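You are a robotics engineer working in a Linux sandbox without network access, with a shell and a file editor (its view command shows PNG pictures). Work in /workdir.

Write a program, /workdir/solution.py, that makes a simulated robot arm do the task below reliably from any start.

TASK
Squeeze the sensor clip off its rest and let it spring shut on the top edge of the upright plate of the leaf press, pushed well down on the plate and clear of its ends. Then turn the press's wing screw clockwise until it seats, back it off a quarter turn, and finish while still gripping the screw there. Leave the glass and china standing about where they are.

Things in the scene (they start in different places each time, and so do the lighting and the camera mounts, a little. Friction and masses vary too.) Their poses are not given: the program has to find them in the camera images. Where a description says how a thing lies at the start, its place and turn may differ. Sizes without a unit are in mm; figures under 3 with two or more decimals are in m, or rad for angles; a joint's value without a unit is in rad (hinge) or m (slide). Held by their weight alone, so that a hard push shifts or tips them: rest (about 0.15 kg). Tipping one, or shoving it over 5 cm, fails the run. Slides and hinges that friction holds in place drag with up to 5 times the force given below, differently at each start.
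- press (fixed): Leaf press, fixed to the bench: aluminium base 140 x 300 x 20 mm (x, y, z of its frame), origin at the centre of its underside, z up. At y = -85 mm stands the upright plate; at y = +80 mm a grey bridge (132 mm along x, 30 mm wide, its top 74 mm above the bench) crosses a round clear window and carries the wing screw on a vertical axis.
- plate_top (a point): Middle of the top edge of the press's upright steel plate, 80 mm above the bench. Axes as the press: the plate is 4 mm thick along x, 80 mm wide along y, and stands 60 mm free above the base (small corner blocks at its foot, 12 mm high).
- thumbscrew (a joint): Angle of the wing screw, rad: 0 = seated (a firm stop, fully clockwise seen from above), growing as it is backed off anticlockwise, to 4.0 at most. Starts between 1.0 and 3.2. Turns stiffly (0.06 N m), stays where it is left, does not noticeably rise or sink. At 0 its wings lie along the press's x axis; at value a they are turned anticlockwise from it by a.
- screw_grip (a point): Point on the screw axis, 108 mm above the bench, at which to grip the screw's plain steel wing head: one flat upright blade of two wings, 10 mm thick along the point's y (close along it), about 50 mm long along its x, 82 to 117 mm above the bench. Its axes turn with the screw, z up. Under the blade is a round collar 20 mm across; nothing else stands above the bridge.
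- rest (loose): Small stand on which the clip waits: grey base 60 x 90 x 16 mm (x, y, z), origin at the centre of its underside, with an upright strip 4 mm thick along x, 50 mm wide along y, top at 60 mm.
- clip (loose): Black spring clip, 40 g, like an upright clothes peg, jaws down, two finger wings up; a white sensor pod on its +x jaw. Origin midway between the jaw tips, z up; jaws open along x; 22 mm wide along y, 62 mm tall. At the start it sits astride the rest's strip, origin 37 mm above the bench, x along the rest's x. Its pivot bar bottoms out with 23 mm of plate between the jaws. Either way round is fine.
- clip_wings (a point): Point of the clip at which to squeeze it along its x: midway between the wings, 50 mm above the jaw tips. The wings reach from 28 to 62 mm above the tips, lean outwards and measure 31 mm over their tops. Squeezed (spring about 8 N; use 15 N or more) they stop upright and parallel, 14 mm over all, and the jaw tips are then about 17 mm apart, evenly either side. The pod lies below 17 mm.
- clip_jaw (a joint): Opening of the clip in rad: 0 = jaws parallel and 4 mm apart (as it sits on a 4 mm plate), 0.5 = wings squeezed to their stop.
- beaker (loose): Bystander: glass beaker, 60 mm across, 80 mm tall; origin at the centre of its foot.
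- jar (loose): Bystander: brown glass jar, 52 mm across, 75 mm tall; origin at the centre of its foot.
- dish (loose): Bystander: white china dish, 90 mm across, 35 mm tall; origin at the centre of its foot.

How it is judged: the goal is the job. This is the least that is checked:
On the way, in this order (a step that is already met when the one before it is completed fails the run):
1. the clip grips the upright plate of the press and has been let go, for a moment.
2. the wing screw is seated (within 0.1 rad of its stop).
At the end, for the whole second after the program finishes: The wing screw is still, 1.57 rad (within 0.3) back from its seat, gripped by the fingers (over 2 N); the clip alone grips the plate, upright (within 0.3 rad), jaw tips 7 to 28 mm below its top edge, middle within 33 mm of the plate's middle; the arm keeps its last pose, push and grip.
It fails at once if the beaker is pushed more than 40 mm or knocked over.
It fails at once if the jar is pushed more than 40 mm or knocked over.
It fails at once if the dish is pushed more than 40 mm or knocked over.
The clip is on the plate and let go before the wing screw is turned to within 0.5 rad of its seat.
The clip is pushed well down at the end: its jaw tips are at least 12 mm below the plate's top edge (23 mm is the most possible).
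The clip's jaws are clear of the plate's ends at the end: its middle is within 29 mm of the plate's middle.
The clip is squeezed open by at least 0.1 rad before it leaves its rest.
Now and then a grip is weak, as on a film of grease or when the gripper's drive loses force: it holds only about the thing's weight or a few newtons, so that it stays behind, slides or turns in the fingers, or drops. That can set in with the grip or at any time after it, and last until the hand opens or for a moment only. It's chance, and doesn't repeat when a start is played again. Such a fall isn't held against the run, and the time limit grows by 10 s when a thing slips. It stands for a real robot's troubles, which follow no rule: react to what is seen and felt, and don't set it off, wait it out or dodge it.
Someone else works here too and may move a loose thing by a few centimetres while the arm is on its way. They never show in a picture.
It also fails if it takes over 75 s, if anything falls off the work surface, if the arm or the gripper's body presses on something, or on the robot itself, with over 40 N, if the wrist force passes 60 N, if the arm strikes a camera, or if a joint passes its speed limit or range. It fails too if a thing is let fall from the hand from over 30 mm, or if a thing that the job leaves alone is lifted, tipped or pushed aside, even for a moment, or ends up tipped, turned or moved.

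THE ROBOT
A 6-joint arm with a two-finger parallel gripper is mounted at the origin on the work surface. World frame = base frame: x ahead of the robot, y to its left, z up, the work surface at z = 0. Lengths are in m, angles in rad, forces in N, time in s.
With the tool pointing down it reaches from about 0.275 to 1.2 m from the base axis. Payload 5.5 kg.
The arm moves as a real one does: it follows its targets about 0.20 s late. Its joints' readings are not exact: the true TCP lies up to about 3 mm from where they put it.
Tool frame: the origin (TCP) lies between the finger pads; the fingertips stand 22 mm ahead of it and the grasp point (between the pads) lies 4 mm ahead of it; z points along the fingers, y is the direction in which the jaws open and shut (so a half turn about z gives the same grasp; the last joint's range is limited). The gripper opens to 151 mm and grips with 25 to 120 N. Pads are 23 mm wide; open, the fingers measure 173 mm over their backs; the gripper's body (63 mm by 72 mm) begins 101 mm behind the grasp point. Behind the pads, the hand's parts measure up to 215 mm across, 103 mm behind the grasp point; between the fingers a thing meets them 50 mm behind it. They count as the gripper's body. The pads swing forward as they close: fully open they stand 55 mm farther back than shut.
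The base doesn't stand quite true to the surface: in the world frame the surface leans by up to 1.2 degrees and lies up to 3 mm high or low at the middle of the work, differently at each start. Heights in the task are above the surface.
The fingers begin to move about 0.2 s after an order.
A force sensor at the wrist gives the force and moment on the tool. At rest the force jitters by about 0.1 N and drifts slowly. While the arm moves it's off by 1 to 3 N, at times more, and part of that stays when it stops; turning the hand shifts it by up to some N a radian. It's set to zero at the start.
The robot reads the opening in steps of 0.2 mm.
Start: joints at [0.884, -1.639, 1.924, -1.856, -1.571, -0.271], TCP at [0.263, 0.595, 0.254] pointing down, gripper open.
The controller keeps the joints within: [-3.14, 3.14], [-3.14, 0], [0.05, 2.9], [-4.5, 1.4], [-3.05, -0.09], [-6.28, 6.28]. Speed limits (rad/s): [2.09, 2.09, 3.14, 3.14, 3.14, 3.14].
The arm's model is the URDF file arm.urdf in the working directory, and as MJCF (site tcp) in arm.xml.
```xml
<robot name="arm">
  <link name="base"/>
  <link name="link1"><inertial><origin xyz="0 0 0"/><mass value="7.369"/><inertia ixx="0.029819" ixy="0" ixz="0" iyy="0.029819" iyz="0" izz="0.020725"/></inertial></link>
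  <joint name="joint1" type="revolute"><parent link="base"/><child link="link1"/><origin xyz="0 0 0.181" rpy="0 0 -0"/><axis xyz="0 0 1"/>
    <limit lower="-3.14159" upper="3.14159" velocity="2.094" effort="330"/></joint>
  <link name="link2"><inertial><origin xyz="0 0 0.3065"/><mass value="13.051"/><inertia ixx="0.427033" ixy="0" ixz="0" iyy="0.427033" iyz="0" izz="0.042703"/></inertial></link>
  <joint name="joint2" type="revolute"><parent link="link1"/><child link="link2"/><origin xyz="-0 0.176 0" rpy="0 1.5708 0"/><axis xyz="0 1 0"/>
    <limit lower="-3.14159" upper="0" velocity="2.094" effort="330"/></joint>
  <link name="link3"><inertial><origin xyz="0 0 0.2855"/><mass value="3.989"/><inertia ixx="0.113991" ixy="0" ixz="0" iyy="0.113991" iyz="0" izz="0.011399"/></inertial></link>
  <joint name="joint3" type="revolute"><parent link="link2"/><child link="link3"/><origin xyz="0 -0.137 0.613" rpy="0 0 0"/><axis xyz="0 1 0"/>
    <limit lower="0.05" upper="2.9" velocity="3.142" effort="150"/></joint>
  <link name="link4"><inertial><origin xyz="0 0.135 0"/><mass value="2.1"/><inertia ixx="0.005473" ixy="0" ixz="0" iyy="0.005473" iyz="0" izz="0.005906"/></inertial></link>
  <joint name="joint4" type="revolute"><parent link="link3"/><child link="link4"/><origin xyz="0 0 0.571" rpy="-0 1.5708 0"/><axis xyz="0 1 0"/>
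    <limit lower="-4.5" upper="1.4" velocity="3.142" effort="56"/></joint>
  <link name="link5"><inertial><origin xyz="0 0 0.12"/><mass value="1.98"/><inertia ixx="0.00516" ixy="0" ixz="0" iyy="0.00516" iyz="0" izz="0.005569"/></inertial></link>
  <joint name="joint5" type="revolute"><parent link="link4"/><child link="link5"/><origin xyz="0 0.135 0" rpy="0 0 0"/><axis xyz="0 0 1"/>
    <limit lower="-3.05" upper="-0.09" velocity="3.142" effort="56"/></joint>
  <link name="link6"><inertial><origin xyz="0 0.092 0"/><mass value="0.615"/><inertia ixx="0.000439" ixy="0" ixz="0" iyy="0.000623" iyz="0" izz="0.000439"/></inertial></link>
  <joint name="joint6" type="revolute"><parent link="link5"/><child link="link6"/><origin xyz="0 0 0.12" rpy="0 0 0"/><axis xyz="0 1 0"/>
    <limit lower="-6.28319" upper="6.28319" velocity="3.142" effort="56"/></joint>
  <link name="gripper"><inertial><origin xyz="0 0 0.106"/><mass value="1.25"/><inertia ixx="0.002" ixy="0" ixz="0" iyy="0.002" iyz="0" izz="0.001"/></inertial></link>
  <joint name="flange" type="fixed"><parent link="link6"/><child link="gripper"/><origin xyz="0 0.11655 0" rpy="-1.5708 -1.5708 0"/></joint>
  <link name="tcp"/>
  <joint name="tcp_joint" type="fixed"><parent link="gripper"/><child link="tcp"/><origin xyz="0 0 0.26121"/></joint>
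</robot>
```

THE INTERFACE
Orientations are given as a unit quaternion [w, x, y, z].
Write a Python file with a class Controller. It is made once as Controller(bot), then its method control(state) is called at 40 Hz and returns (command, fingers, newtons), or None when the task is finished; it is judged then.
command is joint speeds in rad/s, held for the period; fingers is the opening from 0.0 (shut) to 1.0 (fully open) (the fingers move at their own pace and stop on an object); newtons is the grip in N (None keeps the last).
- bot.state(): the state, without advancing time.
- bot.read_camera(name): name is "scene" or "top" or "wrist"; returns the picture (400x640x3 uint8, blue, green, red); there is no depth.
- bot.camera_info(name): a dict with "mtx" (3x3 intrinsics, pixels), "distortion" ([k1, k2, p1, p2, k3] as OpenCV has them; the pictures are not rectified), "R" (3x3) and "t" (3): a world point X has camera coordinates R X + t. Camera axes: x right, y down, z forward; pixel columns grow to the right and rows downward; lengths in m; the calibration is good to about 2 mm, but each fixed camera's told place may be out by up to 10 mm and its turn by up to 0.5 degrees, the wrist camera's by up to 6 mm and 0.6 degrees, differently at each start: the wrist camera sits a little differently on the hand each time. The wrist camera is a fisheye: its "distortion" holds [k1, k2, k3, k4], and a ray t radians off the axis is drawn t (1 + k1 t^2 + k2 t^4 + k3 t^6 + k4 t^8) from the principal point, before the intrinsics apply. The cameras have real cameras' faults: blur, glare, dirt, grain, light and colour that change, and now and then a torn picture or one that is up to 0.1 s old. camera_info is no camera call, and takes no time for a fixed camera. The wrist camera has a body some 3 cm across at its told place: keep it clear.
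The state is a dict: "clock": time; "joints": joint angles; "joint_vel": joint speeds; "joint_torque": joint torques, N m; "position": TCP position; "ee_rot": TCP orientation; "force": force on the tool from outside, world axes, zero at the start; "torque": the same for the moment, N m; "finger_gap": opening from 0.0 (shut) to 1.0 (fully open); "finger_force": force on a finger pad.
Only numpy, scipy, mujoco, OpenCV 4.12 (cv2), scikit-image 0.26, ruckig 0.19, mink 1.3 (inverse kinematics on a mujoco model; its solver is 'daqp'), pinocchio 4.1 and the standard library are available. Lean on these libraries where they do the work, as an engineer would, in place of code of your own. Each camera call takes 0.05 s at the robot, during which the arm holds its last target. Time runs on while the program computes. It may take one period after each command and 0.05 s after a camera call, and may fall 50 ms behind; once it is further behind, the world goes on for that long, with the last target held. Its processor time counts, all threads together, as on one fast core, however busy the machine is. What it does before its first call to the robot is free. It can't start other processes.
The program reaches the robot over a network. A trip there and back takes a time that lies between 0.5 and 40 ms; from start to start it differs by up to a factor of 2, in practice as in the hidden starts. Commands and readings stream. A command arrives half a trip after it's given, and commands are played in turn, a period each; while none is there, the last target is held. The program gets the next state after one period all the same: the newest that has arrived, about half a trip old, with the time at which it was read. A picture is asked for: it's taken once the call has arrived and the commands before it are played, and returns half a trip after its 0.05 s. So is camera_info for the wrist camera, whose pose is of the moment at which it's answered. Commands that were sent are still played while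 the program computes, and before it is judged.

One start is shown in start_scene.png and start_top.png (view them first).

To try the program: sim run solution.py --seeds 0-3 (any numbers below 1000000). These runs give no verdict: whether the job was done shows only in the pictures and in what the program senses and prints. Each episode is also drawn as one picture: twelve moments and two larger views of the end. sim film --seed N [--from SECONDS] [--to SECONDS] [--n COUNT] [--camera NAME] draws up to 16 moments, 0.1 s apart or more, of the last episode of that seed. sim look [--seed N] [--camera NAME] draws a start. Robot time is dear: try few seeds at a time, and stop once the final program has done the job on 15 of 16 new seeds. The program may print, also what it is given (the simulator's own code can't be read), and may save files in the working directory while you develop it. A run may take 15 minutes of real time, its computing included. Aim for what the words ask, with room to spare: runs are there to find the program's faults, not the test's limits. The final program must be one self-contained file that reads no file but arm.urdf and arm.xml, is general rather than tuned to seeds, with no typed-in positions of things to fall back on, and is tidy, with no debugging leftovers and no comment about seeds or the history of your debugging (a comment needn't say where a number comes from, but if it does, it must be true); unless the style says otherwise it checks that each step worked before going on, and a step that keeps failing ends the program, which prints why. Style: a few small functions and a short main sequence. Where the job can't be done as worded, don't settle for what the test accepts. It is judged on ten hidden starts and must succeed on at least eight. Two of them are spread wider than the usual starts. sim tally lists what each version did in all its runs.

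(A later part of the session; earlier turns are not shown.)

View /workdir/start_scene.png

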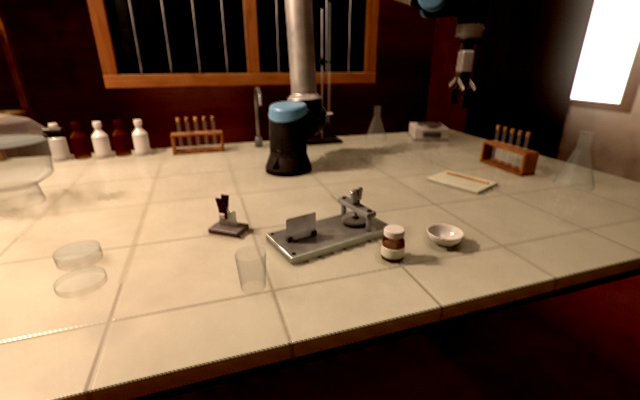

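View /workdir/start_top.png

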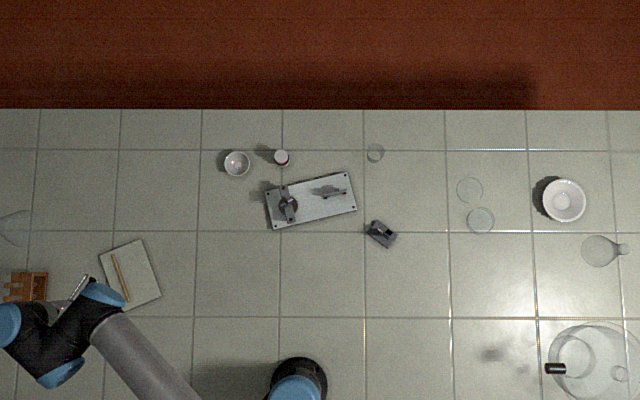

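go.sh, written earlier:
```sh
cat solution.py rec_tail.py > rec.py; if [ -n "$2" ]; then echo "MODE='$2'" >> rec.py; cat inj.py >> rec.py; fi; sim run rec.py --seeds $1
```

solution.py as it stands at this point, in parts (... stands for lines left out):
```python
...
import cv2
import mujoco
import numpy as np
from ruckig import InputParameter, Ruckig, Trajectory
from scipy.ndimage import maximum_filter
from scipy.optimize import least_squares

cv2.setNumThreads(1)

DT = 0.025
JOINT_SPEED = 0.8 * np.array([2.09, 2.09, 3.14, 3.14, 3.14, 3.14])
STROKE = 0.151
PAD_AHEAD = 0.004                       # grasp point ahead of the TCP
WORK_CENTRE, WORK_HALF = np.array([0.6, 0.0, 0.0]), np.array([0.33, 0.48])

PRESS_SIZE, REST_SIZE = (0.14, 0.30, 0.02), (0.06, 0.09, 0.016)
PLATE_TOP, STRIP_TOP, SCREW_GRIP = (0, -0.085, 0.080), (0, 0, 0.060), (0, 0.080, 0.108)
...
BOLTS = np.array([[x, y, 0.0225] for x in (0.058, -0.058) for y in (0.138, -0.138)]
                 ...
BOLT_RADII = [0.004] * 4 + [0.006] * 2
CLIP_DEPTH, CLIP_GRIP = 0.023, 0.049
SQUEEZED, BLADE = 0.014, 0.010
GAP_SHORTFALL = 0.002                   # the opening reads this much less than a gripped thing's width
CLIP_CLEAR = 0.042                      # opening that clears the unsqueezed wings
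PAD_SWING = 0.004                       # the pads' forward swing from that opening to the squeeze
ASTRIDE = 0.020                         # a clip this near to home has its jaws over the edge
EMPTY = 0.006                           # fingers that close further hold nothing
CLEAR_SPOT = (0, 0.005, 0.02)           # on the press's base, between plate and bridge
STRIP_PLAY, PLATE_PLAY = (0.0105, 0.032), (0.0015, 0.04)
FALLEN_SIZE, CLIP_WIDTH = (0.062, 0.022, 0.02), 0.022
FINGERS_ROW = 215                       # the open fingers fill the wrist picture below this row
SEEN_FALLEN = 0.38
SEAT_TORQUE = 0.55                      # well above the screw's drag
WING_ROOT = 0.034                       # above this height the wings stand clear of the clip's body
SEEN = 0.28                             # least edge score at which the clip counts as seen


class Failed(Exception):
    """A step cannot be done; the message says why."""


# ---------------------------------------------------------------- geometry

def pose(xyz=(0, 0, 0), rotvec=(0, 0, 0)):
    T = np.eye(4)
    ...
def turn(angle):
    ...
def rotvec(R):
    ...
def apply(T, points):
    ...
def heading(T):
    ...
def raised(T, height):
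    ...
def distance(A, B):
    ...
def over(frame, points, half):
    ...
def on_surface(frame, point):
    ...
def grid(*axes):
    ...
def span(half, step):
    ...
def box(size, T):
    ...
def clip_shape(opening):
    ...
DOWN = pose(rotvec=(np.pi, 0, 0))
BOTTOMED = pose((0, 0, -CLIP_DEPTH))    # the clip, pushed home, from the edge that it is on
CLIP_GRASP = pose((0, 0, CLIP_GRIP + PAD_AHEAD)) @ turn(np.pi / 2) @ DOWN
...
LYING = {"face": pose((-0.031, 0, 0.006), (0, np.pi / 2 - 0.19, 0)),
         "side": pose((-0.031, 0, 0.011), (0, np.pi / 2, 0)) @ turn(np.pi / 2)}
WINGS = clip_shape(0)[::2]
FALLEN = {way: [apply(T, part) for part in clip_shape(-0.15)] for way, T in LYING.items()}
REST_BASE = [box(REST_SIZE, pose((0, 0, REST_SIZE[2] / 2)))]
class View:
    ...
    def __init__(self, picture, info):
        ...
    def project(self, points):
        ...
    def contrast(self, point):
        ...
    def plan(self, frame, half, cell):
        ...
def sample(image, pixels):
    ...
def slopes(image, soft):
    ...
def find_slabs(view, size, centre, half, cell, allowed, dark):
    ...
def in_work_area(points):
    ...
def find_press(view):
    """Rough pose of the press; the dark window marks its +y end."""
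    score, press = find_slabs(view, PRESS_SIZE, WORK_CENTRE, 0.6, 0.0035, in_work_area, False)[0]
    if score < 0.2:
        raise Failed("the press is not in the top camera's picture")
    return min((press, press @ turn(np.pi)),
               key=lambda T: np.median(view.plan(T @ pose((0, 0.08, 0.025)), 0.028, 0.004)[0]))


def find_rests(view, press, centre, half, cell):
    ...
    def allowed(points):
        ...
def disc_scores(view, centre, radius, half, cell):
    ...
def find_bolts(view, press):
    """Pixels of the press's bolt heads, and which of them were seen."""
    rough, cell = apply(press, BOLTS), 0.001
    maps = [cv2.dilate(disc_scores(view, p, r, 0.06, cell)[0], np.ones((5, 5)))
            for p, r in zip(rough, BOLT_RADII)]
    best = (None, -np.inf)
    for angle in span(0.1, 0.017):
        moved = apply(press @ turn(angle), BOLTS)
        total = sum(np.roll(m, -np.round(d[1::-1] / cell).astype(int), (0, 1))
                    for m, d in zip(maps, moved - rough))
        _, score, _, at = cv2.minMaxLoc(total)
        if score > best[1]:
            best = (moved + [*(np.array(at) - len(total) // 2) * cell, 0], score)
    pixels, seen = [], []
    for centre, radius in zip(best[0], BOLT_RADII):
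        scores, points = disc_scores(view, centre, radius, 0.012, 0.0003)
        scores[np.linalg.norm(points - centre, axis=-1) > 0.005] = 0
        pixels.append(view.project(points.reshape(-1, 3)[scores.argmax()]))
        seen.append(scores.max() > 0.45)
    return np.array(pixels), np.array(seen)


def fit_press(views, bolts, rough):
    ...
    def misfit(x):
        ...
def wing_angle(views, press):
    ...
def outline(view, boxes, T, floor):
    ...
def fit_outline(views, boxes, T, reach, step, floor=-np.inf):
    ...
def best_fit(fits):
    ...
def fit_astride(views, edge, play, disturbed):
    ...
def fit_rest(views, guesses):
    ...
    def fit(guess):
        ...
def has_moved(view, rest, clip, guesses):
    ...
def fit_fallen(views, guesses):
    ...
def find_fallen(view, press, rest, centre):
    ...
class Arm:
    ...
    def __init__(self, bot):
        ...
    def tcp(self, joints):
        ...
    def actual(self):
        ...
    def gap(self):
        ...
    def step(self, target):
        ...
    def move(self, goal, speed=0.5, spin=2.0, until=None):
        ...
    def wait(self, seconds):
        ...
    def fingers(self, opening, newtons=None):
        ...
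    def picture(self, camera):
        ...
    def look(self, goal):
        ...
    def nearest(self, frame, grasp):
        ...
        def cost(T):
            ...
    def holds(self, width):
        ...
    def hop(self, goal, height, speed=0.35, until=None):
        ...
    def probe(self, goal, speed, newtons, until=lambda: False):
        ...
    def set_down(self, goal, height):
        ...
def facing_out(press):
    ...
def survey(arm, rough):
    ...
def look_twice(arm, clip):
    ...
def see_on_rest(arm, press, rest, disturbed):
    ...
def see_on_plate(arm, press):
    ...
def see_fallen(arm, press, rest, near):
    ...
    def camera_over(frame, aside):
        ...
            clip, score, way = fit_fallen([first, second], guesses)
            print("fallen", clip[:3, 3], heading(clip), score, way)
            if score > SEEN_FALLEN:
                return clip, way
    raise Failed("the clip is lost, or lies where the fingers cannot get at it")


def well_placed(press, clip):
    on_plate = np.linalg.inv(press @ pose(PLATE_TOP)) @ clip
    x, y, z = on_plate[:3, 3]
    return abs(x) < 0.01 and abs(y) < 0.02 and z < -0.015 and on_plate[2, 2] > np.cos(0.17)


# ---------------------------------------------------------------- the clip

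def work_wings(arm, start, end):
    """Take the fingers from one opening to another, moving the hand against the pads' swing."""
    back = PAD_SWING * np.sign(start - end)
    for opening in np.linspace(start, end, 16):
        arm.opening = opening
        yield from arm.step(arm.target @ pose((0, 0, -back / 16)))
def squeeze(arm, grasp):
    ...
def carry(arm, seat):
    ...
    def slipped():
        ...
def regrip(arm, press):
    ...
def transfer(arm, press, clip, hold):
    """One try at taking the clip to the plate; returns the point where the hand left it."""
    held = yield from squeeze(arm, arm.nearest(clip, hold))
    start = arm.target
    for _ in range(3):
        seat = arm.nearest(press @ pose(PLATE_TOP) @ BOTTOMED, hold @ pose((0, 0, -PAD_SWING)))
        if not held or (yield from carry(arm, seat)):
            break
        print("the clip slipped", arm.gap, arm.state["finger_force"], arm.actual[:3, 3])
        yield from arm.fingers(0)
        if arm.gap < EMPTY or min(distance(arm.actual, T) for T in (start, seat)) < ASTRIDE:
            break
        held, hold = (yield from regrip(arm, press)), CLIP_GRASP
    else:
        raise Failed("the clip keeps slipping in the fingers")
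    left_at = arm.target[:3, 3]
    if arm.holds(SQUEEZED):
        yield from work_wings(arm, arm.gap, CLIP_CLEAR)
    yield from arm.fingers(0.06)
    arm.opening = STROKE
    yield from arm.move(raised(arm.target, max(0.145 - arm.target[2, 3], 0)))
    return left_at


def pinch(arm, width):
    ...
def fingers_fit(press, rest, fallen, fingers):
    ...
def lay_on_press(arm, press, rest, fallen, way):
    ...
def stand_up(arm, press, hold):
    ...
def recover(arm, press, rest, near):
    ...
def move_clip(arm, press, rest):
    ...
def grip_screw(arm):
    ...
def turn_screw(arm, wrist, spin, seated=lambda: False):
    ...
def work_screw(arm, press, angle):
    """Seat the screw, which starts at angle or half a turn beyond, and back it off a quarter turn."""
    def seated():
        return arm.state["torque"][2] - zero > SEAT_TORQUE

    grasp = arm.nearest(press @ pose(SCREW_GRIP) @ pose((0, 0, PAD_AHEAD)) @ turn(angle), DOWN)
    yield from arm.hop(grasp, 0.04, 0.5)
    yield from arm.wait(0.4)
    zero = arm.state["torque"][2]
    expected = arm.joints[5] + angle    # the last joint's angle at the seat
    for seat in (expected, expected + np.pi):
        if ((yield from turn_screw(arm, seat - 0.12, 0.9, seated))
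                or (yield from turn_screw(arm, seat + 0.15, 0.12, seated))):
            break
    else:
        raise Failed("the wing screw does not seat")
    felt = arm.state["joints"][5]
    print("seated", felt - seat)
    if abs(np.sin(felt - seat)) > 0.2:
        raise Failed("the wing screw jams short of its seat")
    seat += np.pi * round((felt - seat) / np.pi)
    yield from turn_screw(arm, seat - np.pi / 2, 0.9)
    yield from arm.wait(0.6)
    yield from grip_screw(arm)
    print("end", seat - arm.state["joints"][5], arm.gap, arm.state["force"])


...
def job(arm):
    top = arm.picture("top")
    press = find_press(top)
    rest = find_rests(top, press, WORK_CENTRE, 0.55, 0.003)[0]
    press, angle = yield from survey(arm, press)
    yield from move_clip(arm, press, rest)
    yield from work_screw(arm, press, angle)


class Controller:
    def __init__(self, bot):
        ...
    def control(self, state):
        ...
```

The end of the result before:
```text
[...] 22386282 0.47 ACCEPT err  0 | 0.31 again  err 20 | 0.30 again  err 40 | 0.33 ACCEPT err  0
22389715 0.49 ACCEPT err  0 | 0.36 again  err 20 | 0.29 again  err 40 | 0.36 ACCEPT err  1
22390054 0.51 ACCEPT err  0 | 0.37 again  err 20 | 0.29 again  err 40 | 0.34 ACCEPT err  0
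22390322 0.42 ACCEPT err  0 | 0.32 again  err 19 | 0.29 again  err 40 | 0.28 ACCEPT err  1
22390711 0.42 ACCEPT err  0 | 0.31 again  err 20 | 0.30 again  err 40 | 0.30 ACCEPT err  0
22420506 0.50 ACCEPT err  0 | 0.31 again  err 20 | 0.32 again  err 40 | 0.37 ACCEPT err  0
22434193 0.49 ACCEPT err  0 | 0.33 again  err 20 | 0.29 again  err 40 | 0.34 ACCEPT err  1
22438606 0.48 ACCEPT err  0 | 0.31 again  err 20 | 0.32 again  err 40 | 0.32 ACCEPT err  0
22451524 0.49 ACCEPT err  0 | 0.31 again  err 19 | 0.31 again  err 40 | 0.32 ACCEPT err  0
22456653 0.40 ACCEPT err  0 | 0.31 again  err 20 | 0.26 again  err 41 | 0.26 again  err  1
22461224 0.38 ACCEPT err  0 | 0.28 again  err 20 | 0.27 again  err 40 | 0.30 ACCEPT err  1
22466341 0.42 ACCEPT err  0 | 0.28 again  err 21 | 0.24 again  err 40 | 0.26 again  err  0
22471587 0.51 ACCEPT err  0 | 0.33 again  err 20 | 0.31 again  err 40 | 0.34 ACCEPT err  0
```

```bash
cd /workdir; python - <<'E'
import re
s=open('solution.py').read()
def rep(a,b):
    global s
    assert a in s,a
    s=s.replace(a,b)
s=re.sub(r'^ *print\("(press|rest|clip|plate|fallen\??|grip|seat|pinch|screw grip|seated|end)",.*\n','',s,flags=re.M)
rep('print("the clip slipped", arm.gap, arm.state["finger_force"], arm.actual[:3, 3])','print("the clip slipped in the fingers")')
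a=s.index('DT = 0.025'); b=s.index('class Failed')
s=s[:a]+'''# The robot
DT = 0.025
JOINT_SPEED = 0.8 * np.array([2.09, 2.09, 3.14, 3.14, 3.14, 3.14])
STROKE = 0.151
PAD_AHEAD = 0.004               # grasp point ahead of the TCP
PAD_SWING = 0.004               # the pads' forward swing while they squeeze the clip
GAP_SHORTFALL = 0.002           # the opening reads this much less than a gripped thing's width
EMPTY = 0.006                   # fingers that close further hold nothing
FINGERS_ROW = 215               # the open fingers fill the wrist picture below this row
WORK_CENTRE, WORK_HALF = np.array([0.6, 0.0, 0.0]), (0.35, 0.54)    # the part of the bench searched

# The things, in their own frames
PRESS_SIZE, REST_SIZE, FALLEN_SIZE = (0.14, 0.30, 0.02), (0.06, 0.09, 0.016), (0.062, 0.022, 0.02)
PLATE_TOP, SCREW_GRIP, STRIP_TOP = (0, -0.085, 0.080), (0, 0.080, 0.108), (0, 0, 0.060)
CLEAR_SPOT = (0, 0.005, 0.02)   # on the press's base, between plate and bridge
# The press's six dark bolt heads, as measured in wrist camera pictures.
BOLTS = np.array([[x, y, 0.0225] for x in (0.058, -0.058) for y in (0.138, -0.138)]
                 + [[x, 0.080, 0.076] for x in (0.055, -0.055)])
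BOLT_RADII = [0.004] * 4 + [0.006] * 2
CLIP_DEPTH, CLIP_GRIP = 0.023, 0.049                # pivot bar and grip, above the jaw tips
WING_ROOT = 0.034               # above this height the wings stand clear of the clip's body
SQUEEZED, CLIP_WIDTH, BLADE = 0.014, 0.022, 0.010   # widths between the fingers
CLIP_CLEAR = 0.042              # opening that clears the unsqueezed wings

# Limits for deciding
STRIP_PLAY, PLATE_PLAY = (0.0105, 0.032), (0.0015, 0.04)    # how far off centre to look for the clip
SEEN, SEEN_FALLEN = 0.28, 0.38  # least edge scores at which the clip counts as seen
ASTRIDE = 0.020                 # a clip this near to home has its jaws over the edge
SEAT_TORQUE = 0.55              # well above the screw's drag


'''+s[b:]
rep("WORK_CENTRE, 0.6, 0.0035","WORK_CENTRE, 0.65, 0.0035")
rep("WORK_CENTRE, 0.55, 0.003","WORK_CENTRE, 0.65, 0.003")
a=s.index('def well_placed'); b=s.index('# ---------------------------------------------------------------- the clip')
s=s[:a]+'''def well_placed(press, clip):
    on_plate = np.linalg.inv(press @ pose(PLATE_TOP)) @ clip
    (_, aside, height), tilt = on_plate[:3, 3], rotvec(on_plate)[0]
    print(f"clip on the plate: {-1000 * height:.0f} mm down, {1000 * abs(aside):.0f} mm off centre, "
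          f"tilted {abs(tilt):.2f} rad")
    return abs(aside) < 0.02 and height < -0.015 and abs(tilt) < 0.17


'''+s[b:]
rep('''    yield from arm.wait(0.6)
    yield from grip_screw(arm)
''','''    yield from arm.wait(0.6)
    yield from grip_screw(arm)
    print(f"screw seated and backed off {felt - arm.state['joints'][5]:.2f} rad, "
          f"gripped with {arm.state['finger_force']:.0f} N")
''')
open('solution.py','w').write(s)
E
n0=$(ls pics/look_* | wc -l); for s in $(seq 100 147); do sim look --seed $s --camera top; done > looks.txt
cat > t14.py <<'E'
from solution import *
import pickle
info=pickle.load(open('d/p0.pkl','rb'))['top'][1]; out=[]; st=[]
for l in open('looks.txt'):
    im=cv2.imread(l.split()[-1]); v=View(im,info); p=find_press(v); r=find_rests(v,p,WORK_CENTRE,.65,.003)[0]; st.append([*p[:2,3],heading(p),*r[:2,3]])
    for T,sz in ((p,(.07,.15)),(r,(.03,.045))):
        uv=v.project(apply(T,np.c_[np.array([[1,1],[1,-1],[-1,-1],[-1,1]])*sz,[.02]*4])).round().astype(np.int32); cv2.polylines(im,[uv],True,(0,255,0)); cv2.line(im,uv[0],uv[3],(0,0,255))
    out.append(im[130:310,205:455])
cv2.imwrite('m.png',np.vstack([np.hstack(out[i:i+8]) for i in range(0,48,8)])); print(np.min(st,0),np.max(st,0))
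E
python t14.py; grep -n print solution.py; wc -l solution.py
```

View /workdir/m.png

```text
[ 0.43253691 -0.09285232 -0.36530147  0.38302421 -0.405     ] [ 0.67991565  0.20610918  0.32877132  0.65578329 -0.13572786]
608:    print(f"clip on the plate: {-1000 * height:.0f} mm down, {1000 * abs(aside):.0f} mm off centre, "
665:        print("the clip slipped in the fingers")
821:    print(f"screw seated and backed off {felt - arm.state['joints'][5]:.2f} rad, "
846:            print("stopped:", reason)
849 solution.py
```

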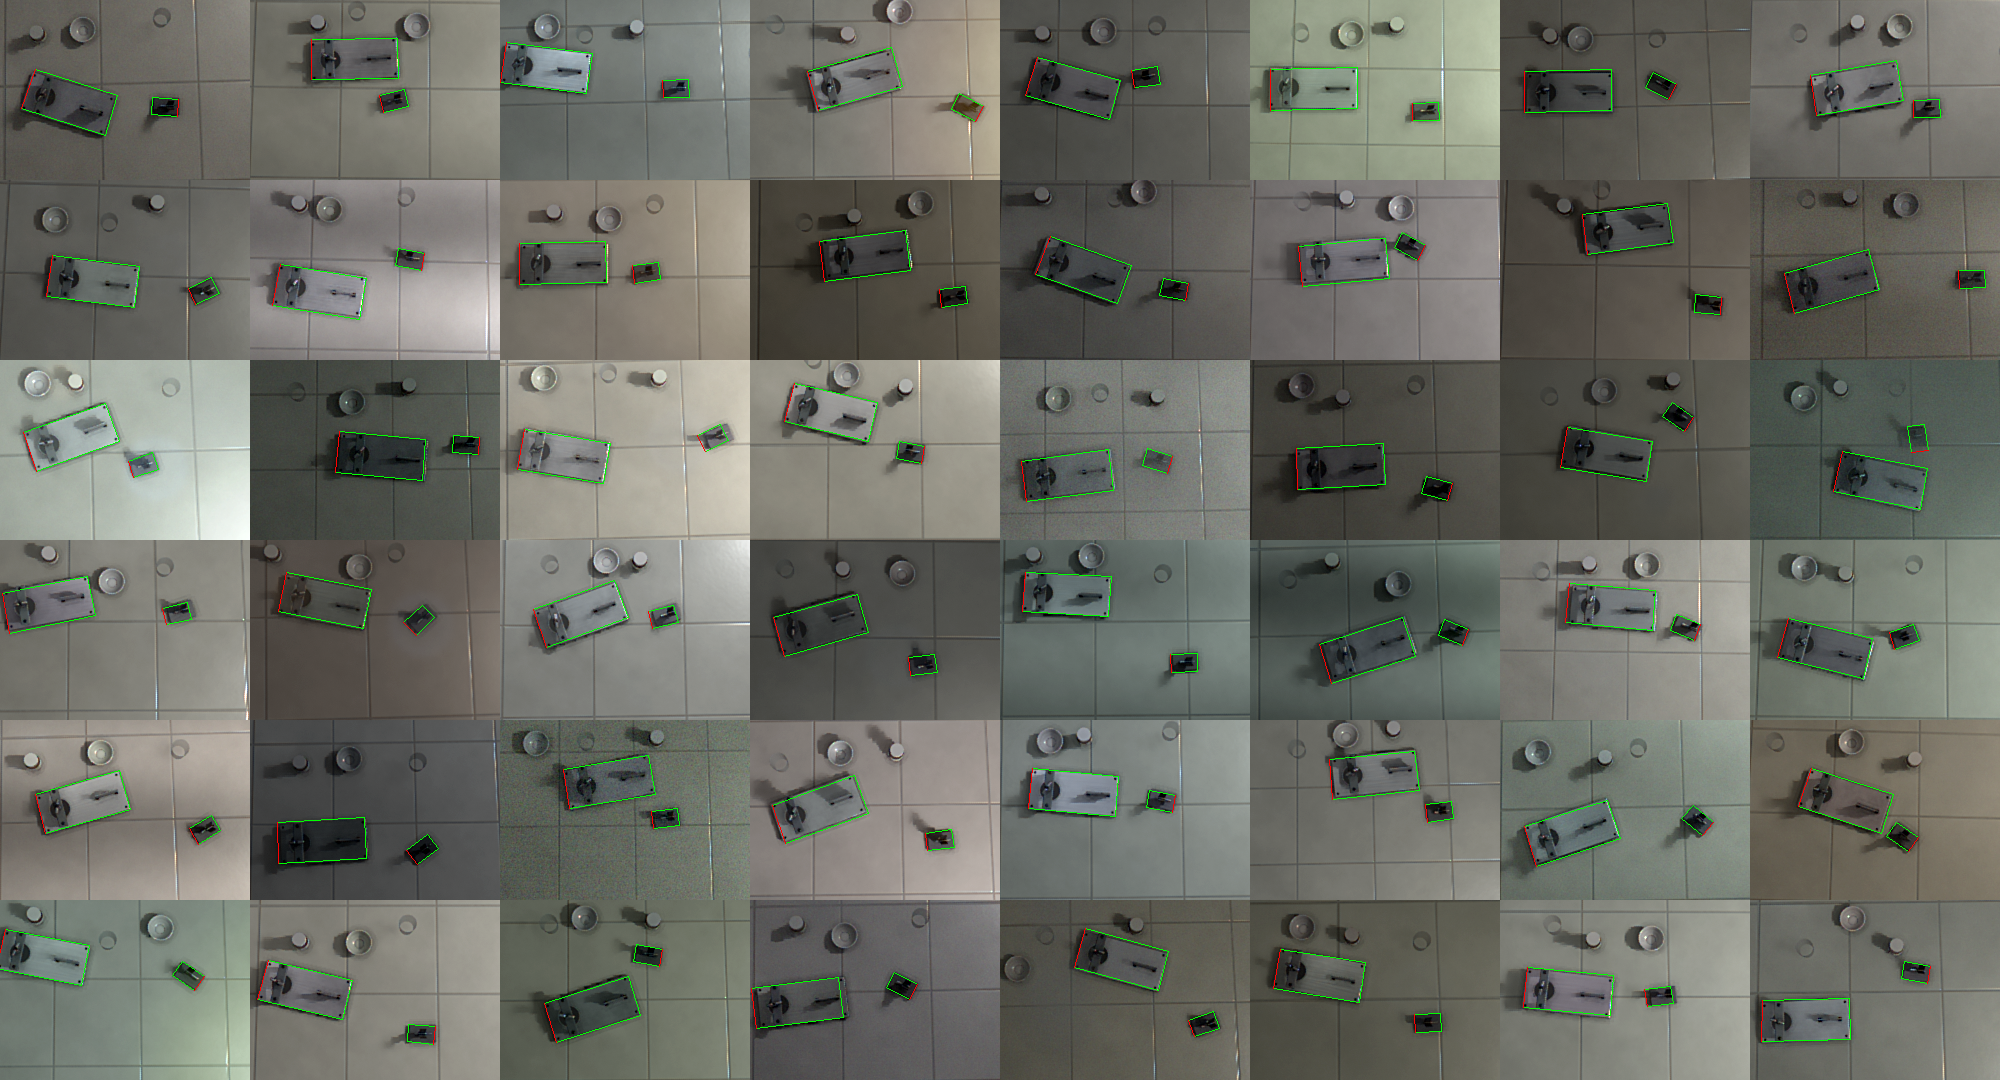

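```bash
cd /workdir; mv d/r_* ok2; sh go.sh 120; sh go.sh 123; sh go.sh 31 high; sh go.sh 35 drop
```

```bash
cd /workdir; sed -n 1,130p solution.py; sed -n 405,612p solution.py
```

```text
seed 120: ran (38.23 s, 1.62 s of it while the program computed)
  peaks (forces smoothed over 0.04 s; joint_speed as a share of its limit): {'wrist_N': 14.2, 'joint_speed': 0.66}
  printed:
    [26.8] clip on the plate: 20 mm down, 2 mm off centre, tilted 0.05 rad
    [36.9] screw seated and backed off 1.58 rad, gripped with 40 N
    log d/r_22558420.pkl
seed 120 drawn, picture: /workdir/pics/film_38_120.png
1 run
seed 123: ran (39.37 s, 1.7 s of it while the program computed)
  peaks (forces smoothed over 0.04 s; joint_speed as a share of its limit): {'wrist_N': 10.46, 'joint_speed': 0.68}
  printed:
    [27.5] clip on the plate: 21 mm down, 1 mm off centre, tilted 0.03 rad
    [38.0] screw seated and backed off 1.58 rad, gripped with 40 N
    log d/r_22562262.pkl
seed 123 drawn, picture: /workdir/pics/film_39_123.png
1 run
seed 31: ran (50.19 s, 2.42 s of it while the program computed)
  peaks (forces smoothed over 0.04 s; joint_speed as a share of its limit): {'wrist_N': 13.29, 'joint_speed': 0.64}
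  printed:
    [22.2] INJECT high [-0.0411  0.2116  0.0346]
    [22.5] the clip slipped in the fingers
    [26.9] clip on the plate: 10 mm down, 1 mm off centre, tilted 0.00 rad
    [38.0] clip on the plate: 20 mm down, 0 mm off centre, tilted 0.00 rad
    [48.9] screw seated and backed off 1.58 rad, gripped with 40 N
    log d/r_22566911.pkl
seed 31 drawn, picture: /workdir/pics/film_40_31.png
1 run
seed 35: ran (72.49 s, 2.92 s of it while the program computed)
  peaks (forces smoothed over 0.04 s; joint_speed as a share of its limit): {'wrist_N': 18.27, 'joint_speed': 0.72}
  printed:
    [19.2] INJECT drop [-0.0006  0.0058  0.0717]
    [19.4] the clip slipped in the fingers
    [61.1] clip on the plate: 20 mm down, 1 mm off centre, tilted 0.02 rad
    [71.2] screw seated and backed off 1.59 rad, gripped with 40 N
    log d/r_22574613.pkl
seed 35 drawn, picture: /workdir/pics/film_41_35.png
1 run
```

```text
"""Move the sensor clip to the leaf press's plate, then seat the wing screw and back it off.

Poses are 4x4 matrices in the robot's frame. Steps are generators: each yields one command
per control period and is sent the next state.
"""
import cv2
import mujoco
import numpy as np
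from ruckig import InputParameter, Ruckig, Trajectory
from scipy.ndimage import maximum_filter
from scipy.optimize import least_squares

cv2.setNumThreads(1)

# The robot
DT = 0.025
JOINT_SPEED = 0.8 * np.array([2.09, 2.09, 3.14, 3.14, 3.14, 3.14])
STROKE = 0.151
PAD_AHEAD = 0.004               # grasp point ahead of the TCP
PAD_SWING = 0.004               # the pads' forward swing while they squeeze the clip
GAP_SHORTFALL = 0.002           # the opening reads this much less than a gripped thing's width
EMPTY = 0.006                   # fingers that close further hold nothing
FINGERS_ROW = 215               # the open fingers fill the wrist picture below this row
WORK_CENTRE, WORK_HALF = np.array([0.6, 0.0, 0.0]), (0.35, 0.54)    # the part of the bench searched

# The things, in their own frames
PRESS_SIZE, REST_SIZE, FALLEN_SIZE = (0.14, 0.30, 0.02), (0.06, 0.09, 0.016), (0.062, 0.022, 0.02)
PLATE_TOP, SCREW_GRIP, STRIP_TOP = (0, -0.085, 0.080), (0, 0.080, 0.108), (0, 0, 0.060)
CLEAR_SPOT = (0, 0.005, 0.02)   # on the press's base, between plate and bridge
# The press's six dark bolt heads, as measured in wrist camera pictures.
BOLTS = np.array([[x, y, 0.0225] for x in (0.058, -0.058) for y in (0.138, -0.138)]
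                 + [[x, 0.080, 0.076] for x in (0.055, -0.055)])
BOLT_RADII = [0.004] * 4 + [0.006] * 2
CLIP_DEPTH, CLIP_GRIP = 0.023, 0.049                # pivot bar and grip, above the jaw tips
WING_ROOT = 0.034               # above this height the wings stand clear of the clip's body
SQUEEZED, CLIP_WIDTH, BLADE = 0.014, 0.022, 0.010   # widths between the fingers
CLIP_CLEAR = 0.042              # opening that clears the unsqueezed wings

# Limits for deciding
STRIP_PLAY, PLATE_PLAY = (0.0105, 0.032), (0.0015, 0.04)    # how far off centre to look for the clip
SEEN, SEEN_FALLEN = 0.28, 0.38  # least edge scores at which the clip counts as seen
ASTRIDE = 0.020                 # a clip this near to home has its jaws over the edge
SEAT_TORQUE = 0.55              # well above the screw's drag


class Failed(Exception):
    """A step cannot be done; the message says why."""


# ---------------------------------------------------------------- geometry

def pose(xyz=(0, 0, 0), rotvec=(0, 0, 0)):
    T = np.eye(4)
    T[:3, :3], T[:3, 3] = cv2.Rodrigues(np.array(rotvec, float))[0], xyz
    return T


def turn(angle):
    return pose(rotvec=(0, 0, angle))


def rotvec(R):
    return cv2.Rodrigues(np.ascontiguousarray(R[:3, :3]))[0].ravel()


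def apply(T, points):
    return np.asarray(points) @ T[:3, :3].T + T[:3, 3]


def heading(T):
    return np.arctan2(T[1, 0], T[0, 0])


def raised(T, height):
    return pose((0, 0, height)) @ T


def distance(A, B):
    return np.linalg.norm(A[:3, 3] - B[:3, 3])


def over(frame, points, half):
    """Which points lie over the rectangle of the given half sizes about the frame's origin."""
    return (abs(apply(np.linalg.inv(frame), points)[..., :2]) < half).all(-1)


def on_surface(frame, point):
    """The point dropped onto the frame's xy plane."""
    return point - [0, 0, apply(np.linalg.inv(frame), point)[2]]


def grid(*axes):
    return np.stack(np.meshgrid(*axes), -1).reshape(-1, len(axes))


def span(half, step):
    return np.arange(-round(half / step), round(half / step) + 1) * step


def box(size, T):
    return apply(T, grid(*[(-s / 2, s / 2) for s in size]))


def clip_shape(opening):
    """Wings and jaws of the clip as boxes, at a jaw opening in rad."""
    parts = []
    for side in (turn(0), turn(np.pi)):
        lever = side @ pose((0, 0, 0.026), (0, 0.25 - opening / 2, 0))
        jaw = side @ pose((0, 0, 0.026), (0, -opening / 2, 0))
        parts += [box((0.003, 0.022, 0.034), lever @ pose((0.0055, 0, 0.019))),
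                  box((0.003, 0.022, 0.026), jaw @ pose((0.0035, 0, -0.013)))]
    return parts


DOWN = pose(rotvec=(np.pi, 0, 0))
BOTTOMED = pose((0, 0, -CLIP_DEPTH))    # the clip, pushed home, from the edge that it is on
CLIP_GRASP = pose((0, 0, CLIP_GRIP + PAD_AHEAD)) @ turn(np.pi / 2) @ DOWN
# A fallen clip's frame lies on the surface under its middle, x towards the wings.
LYING = {"face": pose((-0.031, 0, 0.006), (0, np.pi / 2 - 0.19, 0)),
         "side": pose((-0.031, 0, 0.011), (0, np.pi / 2, 0)) @ turn(np.pi / 2)}
WINGS = clip_shape(0)[::2]
FALLEN = {way: [apply(T, part) for part in clip_shape(-0.15)] for way, T in LYING.items()}
REST_BASE = [box(REST_SIZE, pose((0, 0, REST_SIZE[2] / 2)))]


# ---------------------------------------------------------------- pictures

class View:
    """A picture, as log brightness, and the camera that took it."""

        self.target = self.tcp(self.joints)
        self.opening, self.newtons = STROKE, 25.0
        self.mount = np.eye(4)

    def tcp(self, joints):
        self.data.qpos[:] = joints
        mujoco.mj_kinematics(self.model, self.data)
        T = pose(self.data.site_xpos[0])
        T[:3, :3] = self.data.site_xmat[0].reshape(3, 3)
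        return T

    @property
    def actual(self):
        return self.tcp(self.state["joints"])

    @property
    def gap(self):
        return self.state["finger_gap"] * STROKE

    def step(self, target):
        """Send the target on by a small step, over several periods if a joint needs them."""
        joints, jac = self.joints, np.zeros((6, 6))
        for _ in range(3):
            now = self.tcp(joints)
            mujoco.mj_comPos(self.model, self.data)
            mujoco.mj_jacSite(self.model, self.data, jac[:3], jac[3:], 0)
            error = np.r_[(target - now)[:3, 3], rotvec(target[:3, :3] @ now[:3, :3].T)]
            joints = joints + np.linalg.solve(jac, error)
        low, high = self.model.jnt_range.T
        if np.any(joints < low + 0.02) or np.any(joints > high - 0.02):
            raise Failed("a pose is out of the arm's reach")
        speeds = (joints - self.joints) / DT
        periods = int(np.max(abs(speeds) / JOINT_SPEED)) + 1
        self.joints, self.target = joints, target
        for _ in range(periods):
            self.state = yield speeds / periods, self.opening / STROKE, self.newtons

    def move(self, goal, speed=0.5, spin=2.0, until=None):
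        """Go straight to goal; returns True if it was cut short because until() held."""
        start = self.target
        shift, swing = (goal - start)[:3, 3], rotvec(start[:3, :3].T @ goal[:3, :3])
        size = np.array([np.linalg.norm(shift), np.linalg.norm(swing)]) + 1e-6
        limits, path = InputParameter(1), Trajectory(1)
        limits.target_position = [1.0]
        limits.max_velocity = [min((speed, spin) / size)]
        limits.max_acceleration = [min((1.2, 5.0) / size)]
        limits.max_jerk = [min((10.0, 40.0) / size)]
        Ruckig(1).calculate(limits, path)
        for t in np.arange(DT, path.duration + DT, DT):
            u = path.at_time(min(t, path.duration))[0][0]
            yield from self.step(pose(u * shift) @ start @ pose(rotvec=u * swing))
            if until and until():
                return True
        return False

    def wait(self, seconds):
        for _ in range(round(seconds / DT)):
            yield from self.step(self.target)

    def fingers(self, opening, newtons=None):
        """Work the fingers and wait until they stand still."""
        self.opening, self.newtons = opening, newtons or self.newtons
        yield from self.wait(0.3)
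        for _ in range(20):
            gap = self.gap
            yield from self.wait(0.15)
            if abs(self.gap - gap) < 0.0003:
                break

    def picture(self, camera):
        """Median of three pictures, against grain and tearing."""
        shots = np.sort([self.bot.read_camera(camera) for _ in range(3)], 0)
        return View(shots[1], self.bot.camera_info(camera))

    def look(self, goal):
        yield from self.move(goal)
        yield from self.wait(0.45)
        view = self.picture("wrist")
        view.mount = self.mount
        return view

    def nearest(self, frame, grasp):
        """The grasp on frame or on frame turned half round: the nearer one that leaves the wrist room."""
        def cost(T):
            swing = rotvec(self.target[:3, :3].T @ T[:3, :3])
            return np.linalg.norm(swing) + 10 * (T[2, 2] > 0 or not -4.5 < self.joints[5] + swing[2] < 1.0)

        return min((frame @ grasp, frame @ turn(np.pi) @ grasp), key=cost)

    def holds(self, width):
        return abs(self.gap + GAP_SHORTFALL - width) < 0.0025 and self.state["finger_force"] > 12

    def hop(self, goal, height, speed=0.35, until=None):
        """Go up, across and down to goal, crossing at least height above it."""
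        top = max(goal[2, 3] + height, self.target[2, 3])
        for T, pace in ((raised(self.target, top - self.target[2, 3]), speed / 4),
                        (raised(goal, top - goal[2, 3]), speed), (goal, speed / 2)):
            if (yield from self.move(T, pace, until=until)):
                return True
        return False

    def probe(self, goal, speed, newtons, until=lambda: False):
        """Feel the way to goal; stops and returns True if something pushes back or until() holds."""
        way = (goal - self.target)[:3, 3] / max(distance(goal, self.target), 1e-6)
        zero = self.state["force"]
        stopped = yield from self.move(
            goal, speed, until=lambda: (zero - self.state["force"]) @ way > newtons or until())
        if stopped:
            yield from self.step(self.actual)
        return stopped

    def set_down(self, goal, height):
        """Hop over to goal and feel the way down onto what is there."""
        yield from self.hop(raised(goal, 0.012), height - 0.012)
        yield from self.wait(0.3)
        yield from self.probe(raised(goal, -0.01), 0.015, 3)


# ---------------------------------------------------------------- looking

def facing_out(press):
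    """The press's frame, turned half round if need be so that x points away from the robot."""
    return press if press[:2, 0] @ press[:2, 3] > 0 else press @ turn(np.pi)


def survey(arm, rough):
    """Look at the press from three sides to correct the wrist camera; returns press pose and screw angle."""
    middle = facing_out(rough) @ pose((0, 0, 0.08))
    for _ in range(2):
        yield from arm.move(middle @ turn(np.pi / 2) @ DOWN @ pose((0, 0, -0.12)))
        views = []
        for angle, tilt, ahead in ((np.pi, 0, 0.06), (np.pi / 2, 0, 0.03), (0, -0.4, 0.05)):
            facing = middle @ turn(angle) @ DOWN @ pose(rotvec=(0, tilt, 0))
            views.append((yield from arm.look(facing @ pose((-ahead, 0.02, -0.08)))))
        bolts = [find_bolts(view, rough) for view in views]
        if min(seen.sum() for _, seen in bolts) < 3:
            continue
        press, arm.mount, misfit = fit_press(views, bolts, rough)
        angle, score = wing_angle(views, press)
        if misfit < 0.6 and score > 0.04:
            return press, (angle - 0.6) % np.pi + 0.6
    raise Failed("the press's bolts or its wing screw cannot be made out")


def look_twice(arm, clip):
    """Pictures of an upright clip's place: from the side, then from just above its grasp."""
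    grasp = arm.nearest(clip, CLIP_GRASP)
    outwards = np.sign(grasp[:2, 1] @ grasp[:2, 3])
    side = yield from arm.look(grasp @ pose((-0.06, 0.025 + 0.12 * outwards, -0.06)))
    above = yield from arm.look(raised(grasp, 0.008))
    return [side, above]


def see_on_rest(arm, press, rest, disturbed):
    """Pose of the rest, which may have been moved, and of the clip on it (None if it is not there)."""
    for attempt in range(1 if disturbed else 4):
        rest = pose(on_surface(press, rest[:3, 3]), (0, 0, heading(rest)))
        place = raised(rest @ pose(STRIP_TOP) @ BOTTOMED, 0.02 * disturbed + 0.01 * attempt)
        views = [(yield from arm.look(arm.nearest(place, CLIP_GRASP) @ pose((-0.04, 0.02, -0.06))))]
        views += yield from look_twice(arm, place)
        guesses = [find_rests(view, press, rest[:3, 3], 0.15, 0.002) for view in views]
        found, score, clip = fit_rest(views, sum(guesses, [rest]))
        if disturbed:
            clip, score = fit_astride(views, found @ pose(STRIP_TOP), STRIP_PLAY, True)
            return (found, clip) if score > SEEN else (rest, None)
        if score > SEEN and not has_moved(views[-1], found, clip, guesses[-1]):
            return found, clip
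    raise Failed("the clip is not seen on its rest")


def see_on_plate(arm, press):
    """Pose of the clip on the plate, or None."""
    edge = press @ pose(PLATE_TOP)
    for height in (0.02, 0.06):
        views = yield from look_twice(arm, raised(edge @ BOTTOMED, height))
        clip, score = fit_astride(views, edge, PLATE_PLAY, True)
        if score > SEEN:
            return clip
    return None


def see_fallen(arm, press, rest, near):
    """Frame and way of lying of the clip, fallen somewhere about a point."""
    def camera_over(frame, aside):
        hand = raised(arm.nearest(frame, DOWN), 0.17)
        return hand @ pose((-0.09, 0.025 + aside * np.sign(hand[:2, 1] @ hand[:2, 3]), 0))

    for back in (0, 0.12):
        spot = pose(on_surface(press, near), (0, 0, heading(arm.target)))
        first = yield from arm.look(camera_over(spot, 0) @ pose((-back, 0, 0)))
        guesses = find_fallen(first, press, rest, near)
        clip, score, way = fit_fallen([first], guesses)
        if score > SEEN_FALLEN:
            second = yield from arm.look(raised(camera_over(clip, 0.14), -0.02))
            clip, score, way = fit_fallen([first, second], guesses)
            if score > SEEN_FALLEN:
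                return clip, way
    raise Failed("the clip is lost, or lies where the fingers cannot get at it")


def well_placed(press, clip):
    on_plate = np.linalg.inv(press @ pose(PLATE_TOP)) @ clip
    (_, aside, height), tilt = on_plate[:3, 3], rotvec(on_plate)[0]
    print(f"clip on the plate: {-1000 * height:.0f} mm down, {1000 * abs(aside):.0f} mm off centre, "
          f"tilted {abs(tilt):.2f} rad")
    return abs(aside) < 0.02 and height < -0.015 and abs(tilt) < 0.17
```

```bash
cd /workdir; python - <<'E'
s=open('solution.py').read()
def rep(a,b):
    global s
    assert a in s,a
    s=s.replace(a,b)
rep("np.linalg.norm(swing)]) + 1e-6","np.linalg.norm(swing)]) + 1e-4")
rep("        if min(seen.sum() for _, seen in bolts) < 3:\n","        if sum(seen.any() for _, seen in bolts) < 2:\n")
rep("    return np.array(pixels), np.array(seen)\n","    return np.array(pixels), np.array(seen) & (sum(seen) >= 4)\n")
rep('"""Pixels of the press\'s bolt heads, and which of them were seen."""','"""Pixels of the press\'s bolt heads, and which were seen (none, if too few to be sure of)."""')
open('solution.py','w').write(s)
E
sim run solution.py --seeds 1000-1007
```

```text
seed 1000: ran (40.18 s, 2.21 s of it while the program computed)
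  peaks (forces smoothed over 0.04 s; joint_speed as a share of its limit): {'wrist_N': 13.0, 'joint_speed': 0.74}
  printed:
    clip on the plate: 19 mm down, 2 mm off centre, tilted 0.05 rad
    screw seated and backed off 1.58 rad, gripped with 40 N
seed 1001: ran (38.43 s, 2.43 s of it while the program computed)
  peaks (forces smoothed over 0.04 s; joint_speed as a share of its limit): {'wrist_N': 13.7, 'joint_speed': 0.7}
  printed:
    clip on the plate: 21 mm down, 1 mm off centre, tilted 0.02 rad
    screw seated and backed off 1.59 rad, gripped with 40 N
seed 1002: ran (39.43 s, 2.15 s of it while the program computed)
  peaks (forces smoothed over 0.04 s; joint_speed as a share of its limit): {'wrist_N': 11.5, 'joint_speed': 0.62}
  printed:
    clip on the plate: 20 mm down, 1 mm off centre, tilted 0.02 rad
    screw seated and backed off 1.59 rad, gripped with 40 N
seed 1003: ran (38.42 s, 2.48 s of it while the program computed)
  peaks (forces smoothed over 0.04 s; joint_speed as a share of its limit): {'wrist_N': 12.24, 'joint_speed': 0.64}
  printed:
    clip on the plate: 20 mm down, 1 mm off centre, tilted 0.02 rad
    screw seated and backed off 1.58 rad, gripped with 41 N
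seed 1004: ran (17.63 s, 0.88 s of it while the program computed)
  peaks (forces smoothed over 0.04 s; joint_speed as a share of its limit): {'wrist_N': 2.13, 'joint_speed': 0.72}
  printed:
    stopped: the press's bolts or its wing screw cannot be made out
seed 1005: ran (40.79 s, 2.62 s of it while the program computed)
  peaks (forces smoothed over 0.04 s; joint_speed as a share of its limit): {'wrist_N': 13.23, 'joint_speed': 0.77}
  printed:
    clip on the plate: 20 mm down, 1 mm off centre, tilted 0.02 rad
    screw seated and backed off 1.59 rad, gripped with 40 N
seed 1006: ran (41.33 s, 3.03 s of it while the program computed)
  peaks (forces smoothed over 0.04 s; joint_speed as a share of its limit): {'wrist_N': 12.05, 'joint_speed': 0.62}
  printed:
    clip on the plate: 19 mm down, 1 mm off centre, tilted 0.02 rad
    screw seated and backed off 1.58 rad, gripped with 40 N
seed 1007: ran (39.95 s, 2.86 s of it while the program computed)
  peaks (forces smoothed over 0.04 s; joint_speed as a share of its limit): {'wrist_N': 13.71, 'joint_speed': 0.62}
  printed:
    clip on the plate: 20 mm down, 1 mm off centre, tilted 0.02 rad
    screw seated and backed off 1.58 rad, gripped with 40 N
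seed 1000 drawn, picture: /workdir/pics/film_49_1000.png
seed 1001 drawn, picture: /workdir/pics/film_49_1001.png
seed 1002 drawn, picture: /workdir/pics/film_49_1002.png
seed 1003 drawn, picture: /workdir/pics/film_49_1003.png
seed 1004 drawn, picture: /workdir/pics/film_49_1004.png
seed 1005 drawn, picture: /workdir/pics/film_49_1005.png
seed 1006 drawn, picture: /workdir/pics/film_49_1006.png
seed 1007 drawn, picture: /workdir/pics/film_49_1007.png
8 run
```

```bash
cd /workdir; mv d/r_* ok2; sh go.sh 1004; cat > t15.py <<'E'
from solution import *
import pickle,glob
np.set_printoptions(precision=3,suppress=True,linewidth=200)
L=pickle.load(open(sorted(glob.glob('d/r_*'))[-1],'rb')); V=[View(p,i) for p,i,s in L['views']]; P=[v[0].copy() for v in L['views']]
r=find_press(V[0]); B=[find_bolts(v,r) for v in V[1:4]]; print([b[1] for b in B])
for p,b in zip(P[1:],B):
    for u in b[0]: cv2.circle(p,u.round().astype(int),6,(0,0,255))
for v,p in zip(V[:4],P):
    for u in v.project(apply(r,BOLTS)): cv2.circle(p,u.round().astype(int),1,(0,255,0),-1)
cv2.imwrite('m.png',cv2.resize(np.vstack([np.hstack(P[:2]),np.hstack(P[2:4])]),None,fx=1.4,fy=1.4))
p,m,e=fit_press(V[1:4],B,r); print(e,(np.linalg.inv(r)@p)[:3,3],rotvec(np.linalg.inv(r)@p),m[:3,3],wing_angle(V[1:4],p))
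E
python t15.py
```

View /workdir/m.png

```text
seed 1004: ran (18.01 s, 1.25 s of it while the program computed)
  peaks (forces smoothed over 0.04 s; joint_speed as a share of its limit): {'wrist_N': 2.13, 'joint_speed': 0.72}
  printed:
    [16.1] stopped: the press's bolts or its wing screw cannot be made out
    log d/r_22596937.pkl
seed 1004 drawn, picture: /workdir/pics/film_50_1004.png
1 run
[array([False, False, False, False, False, False]), array([False, False, False, False, False, False]), array([False, False, False, False, False, False])]
Traceback (most recent call last):
  File "/workdir/t15.py", line 11, in <module>
    p,m,e=fit_press(V[1:4],B,r); print(e,(np.linalg.inv(r)@p)[:3,3],rotvec(np.linalg.inv(r)@p),m[:3,3],wing_angle(V[1:4],p))
          ~~~~~~~~~^^^^^^^^^^^^
  File "/workdir/solution.py", line 264, in fit_press
    return rough @ pose(x[:3], x[3:6]), pose(x[6:9], x[9:]), np.percentile(abs(misfit(x)), 75)
                                                             ~~~~~~~~~~~~~^^^^^^^^^^^^^^^^^^^^
IndexError: index -1 is out of bounds for axis 0 with size 0
```

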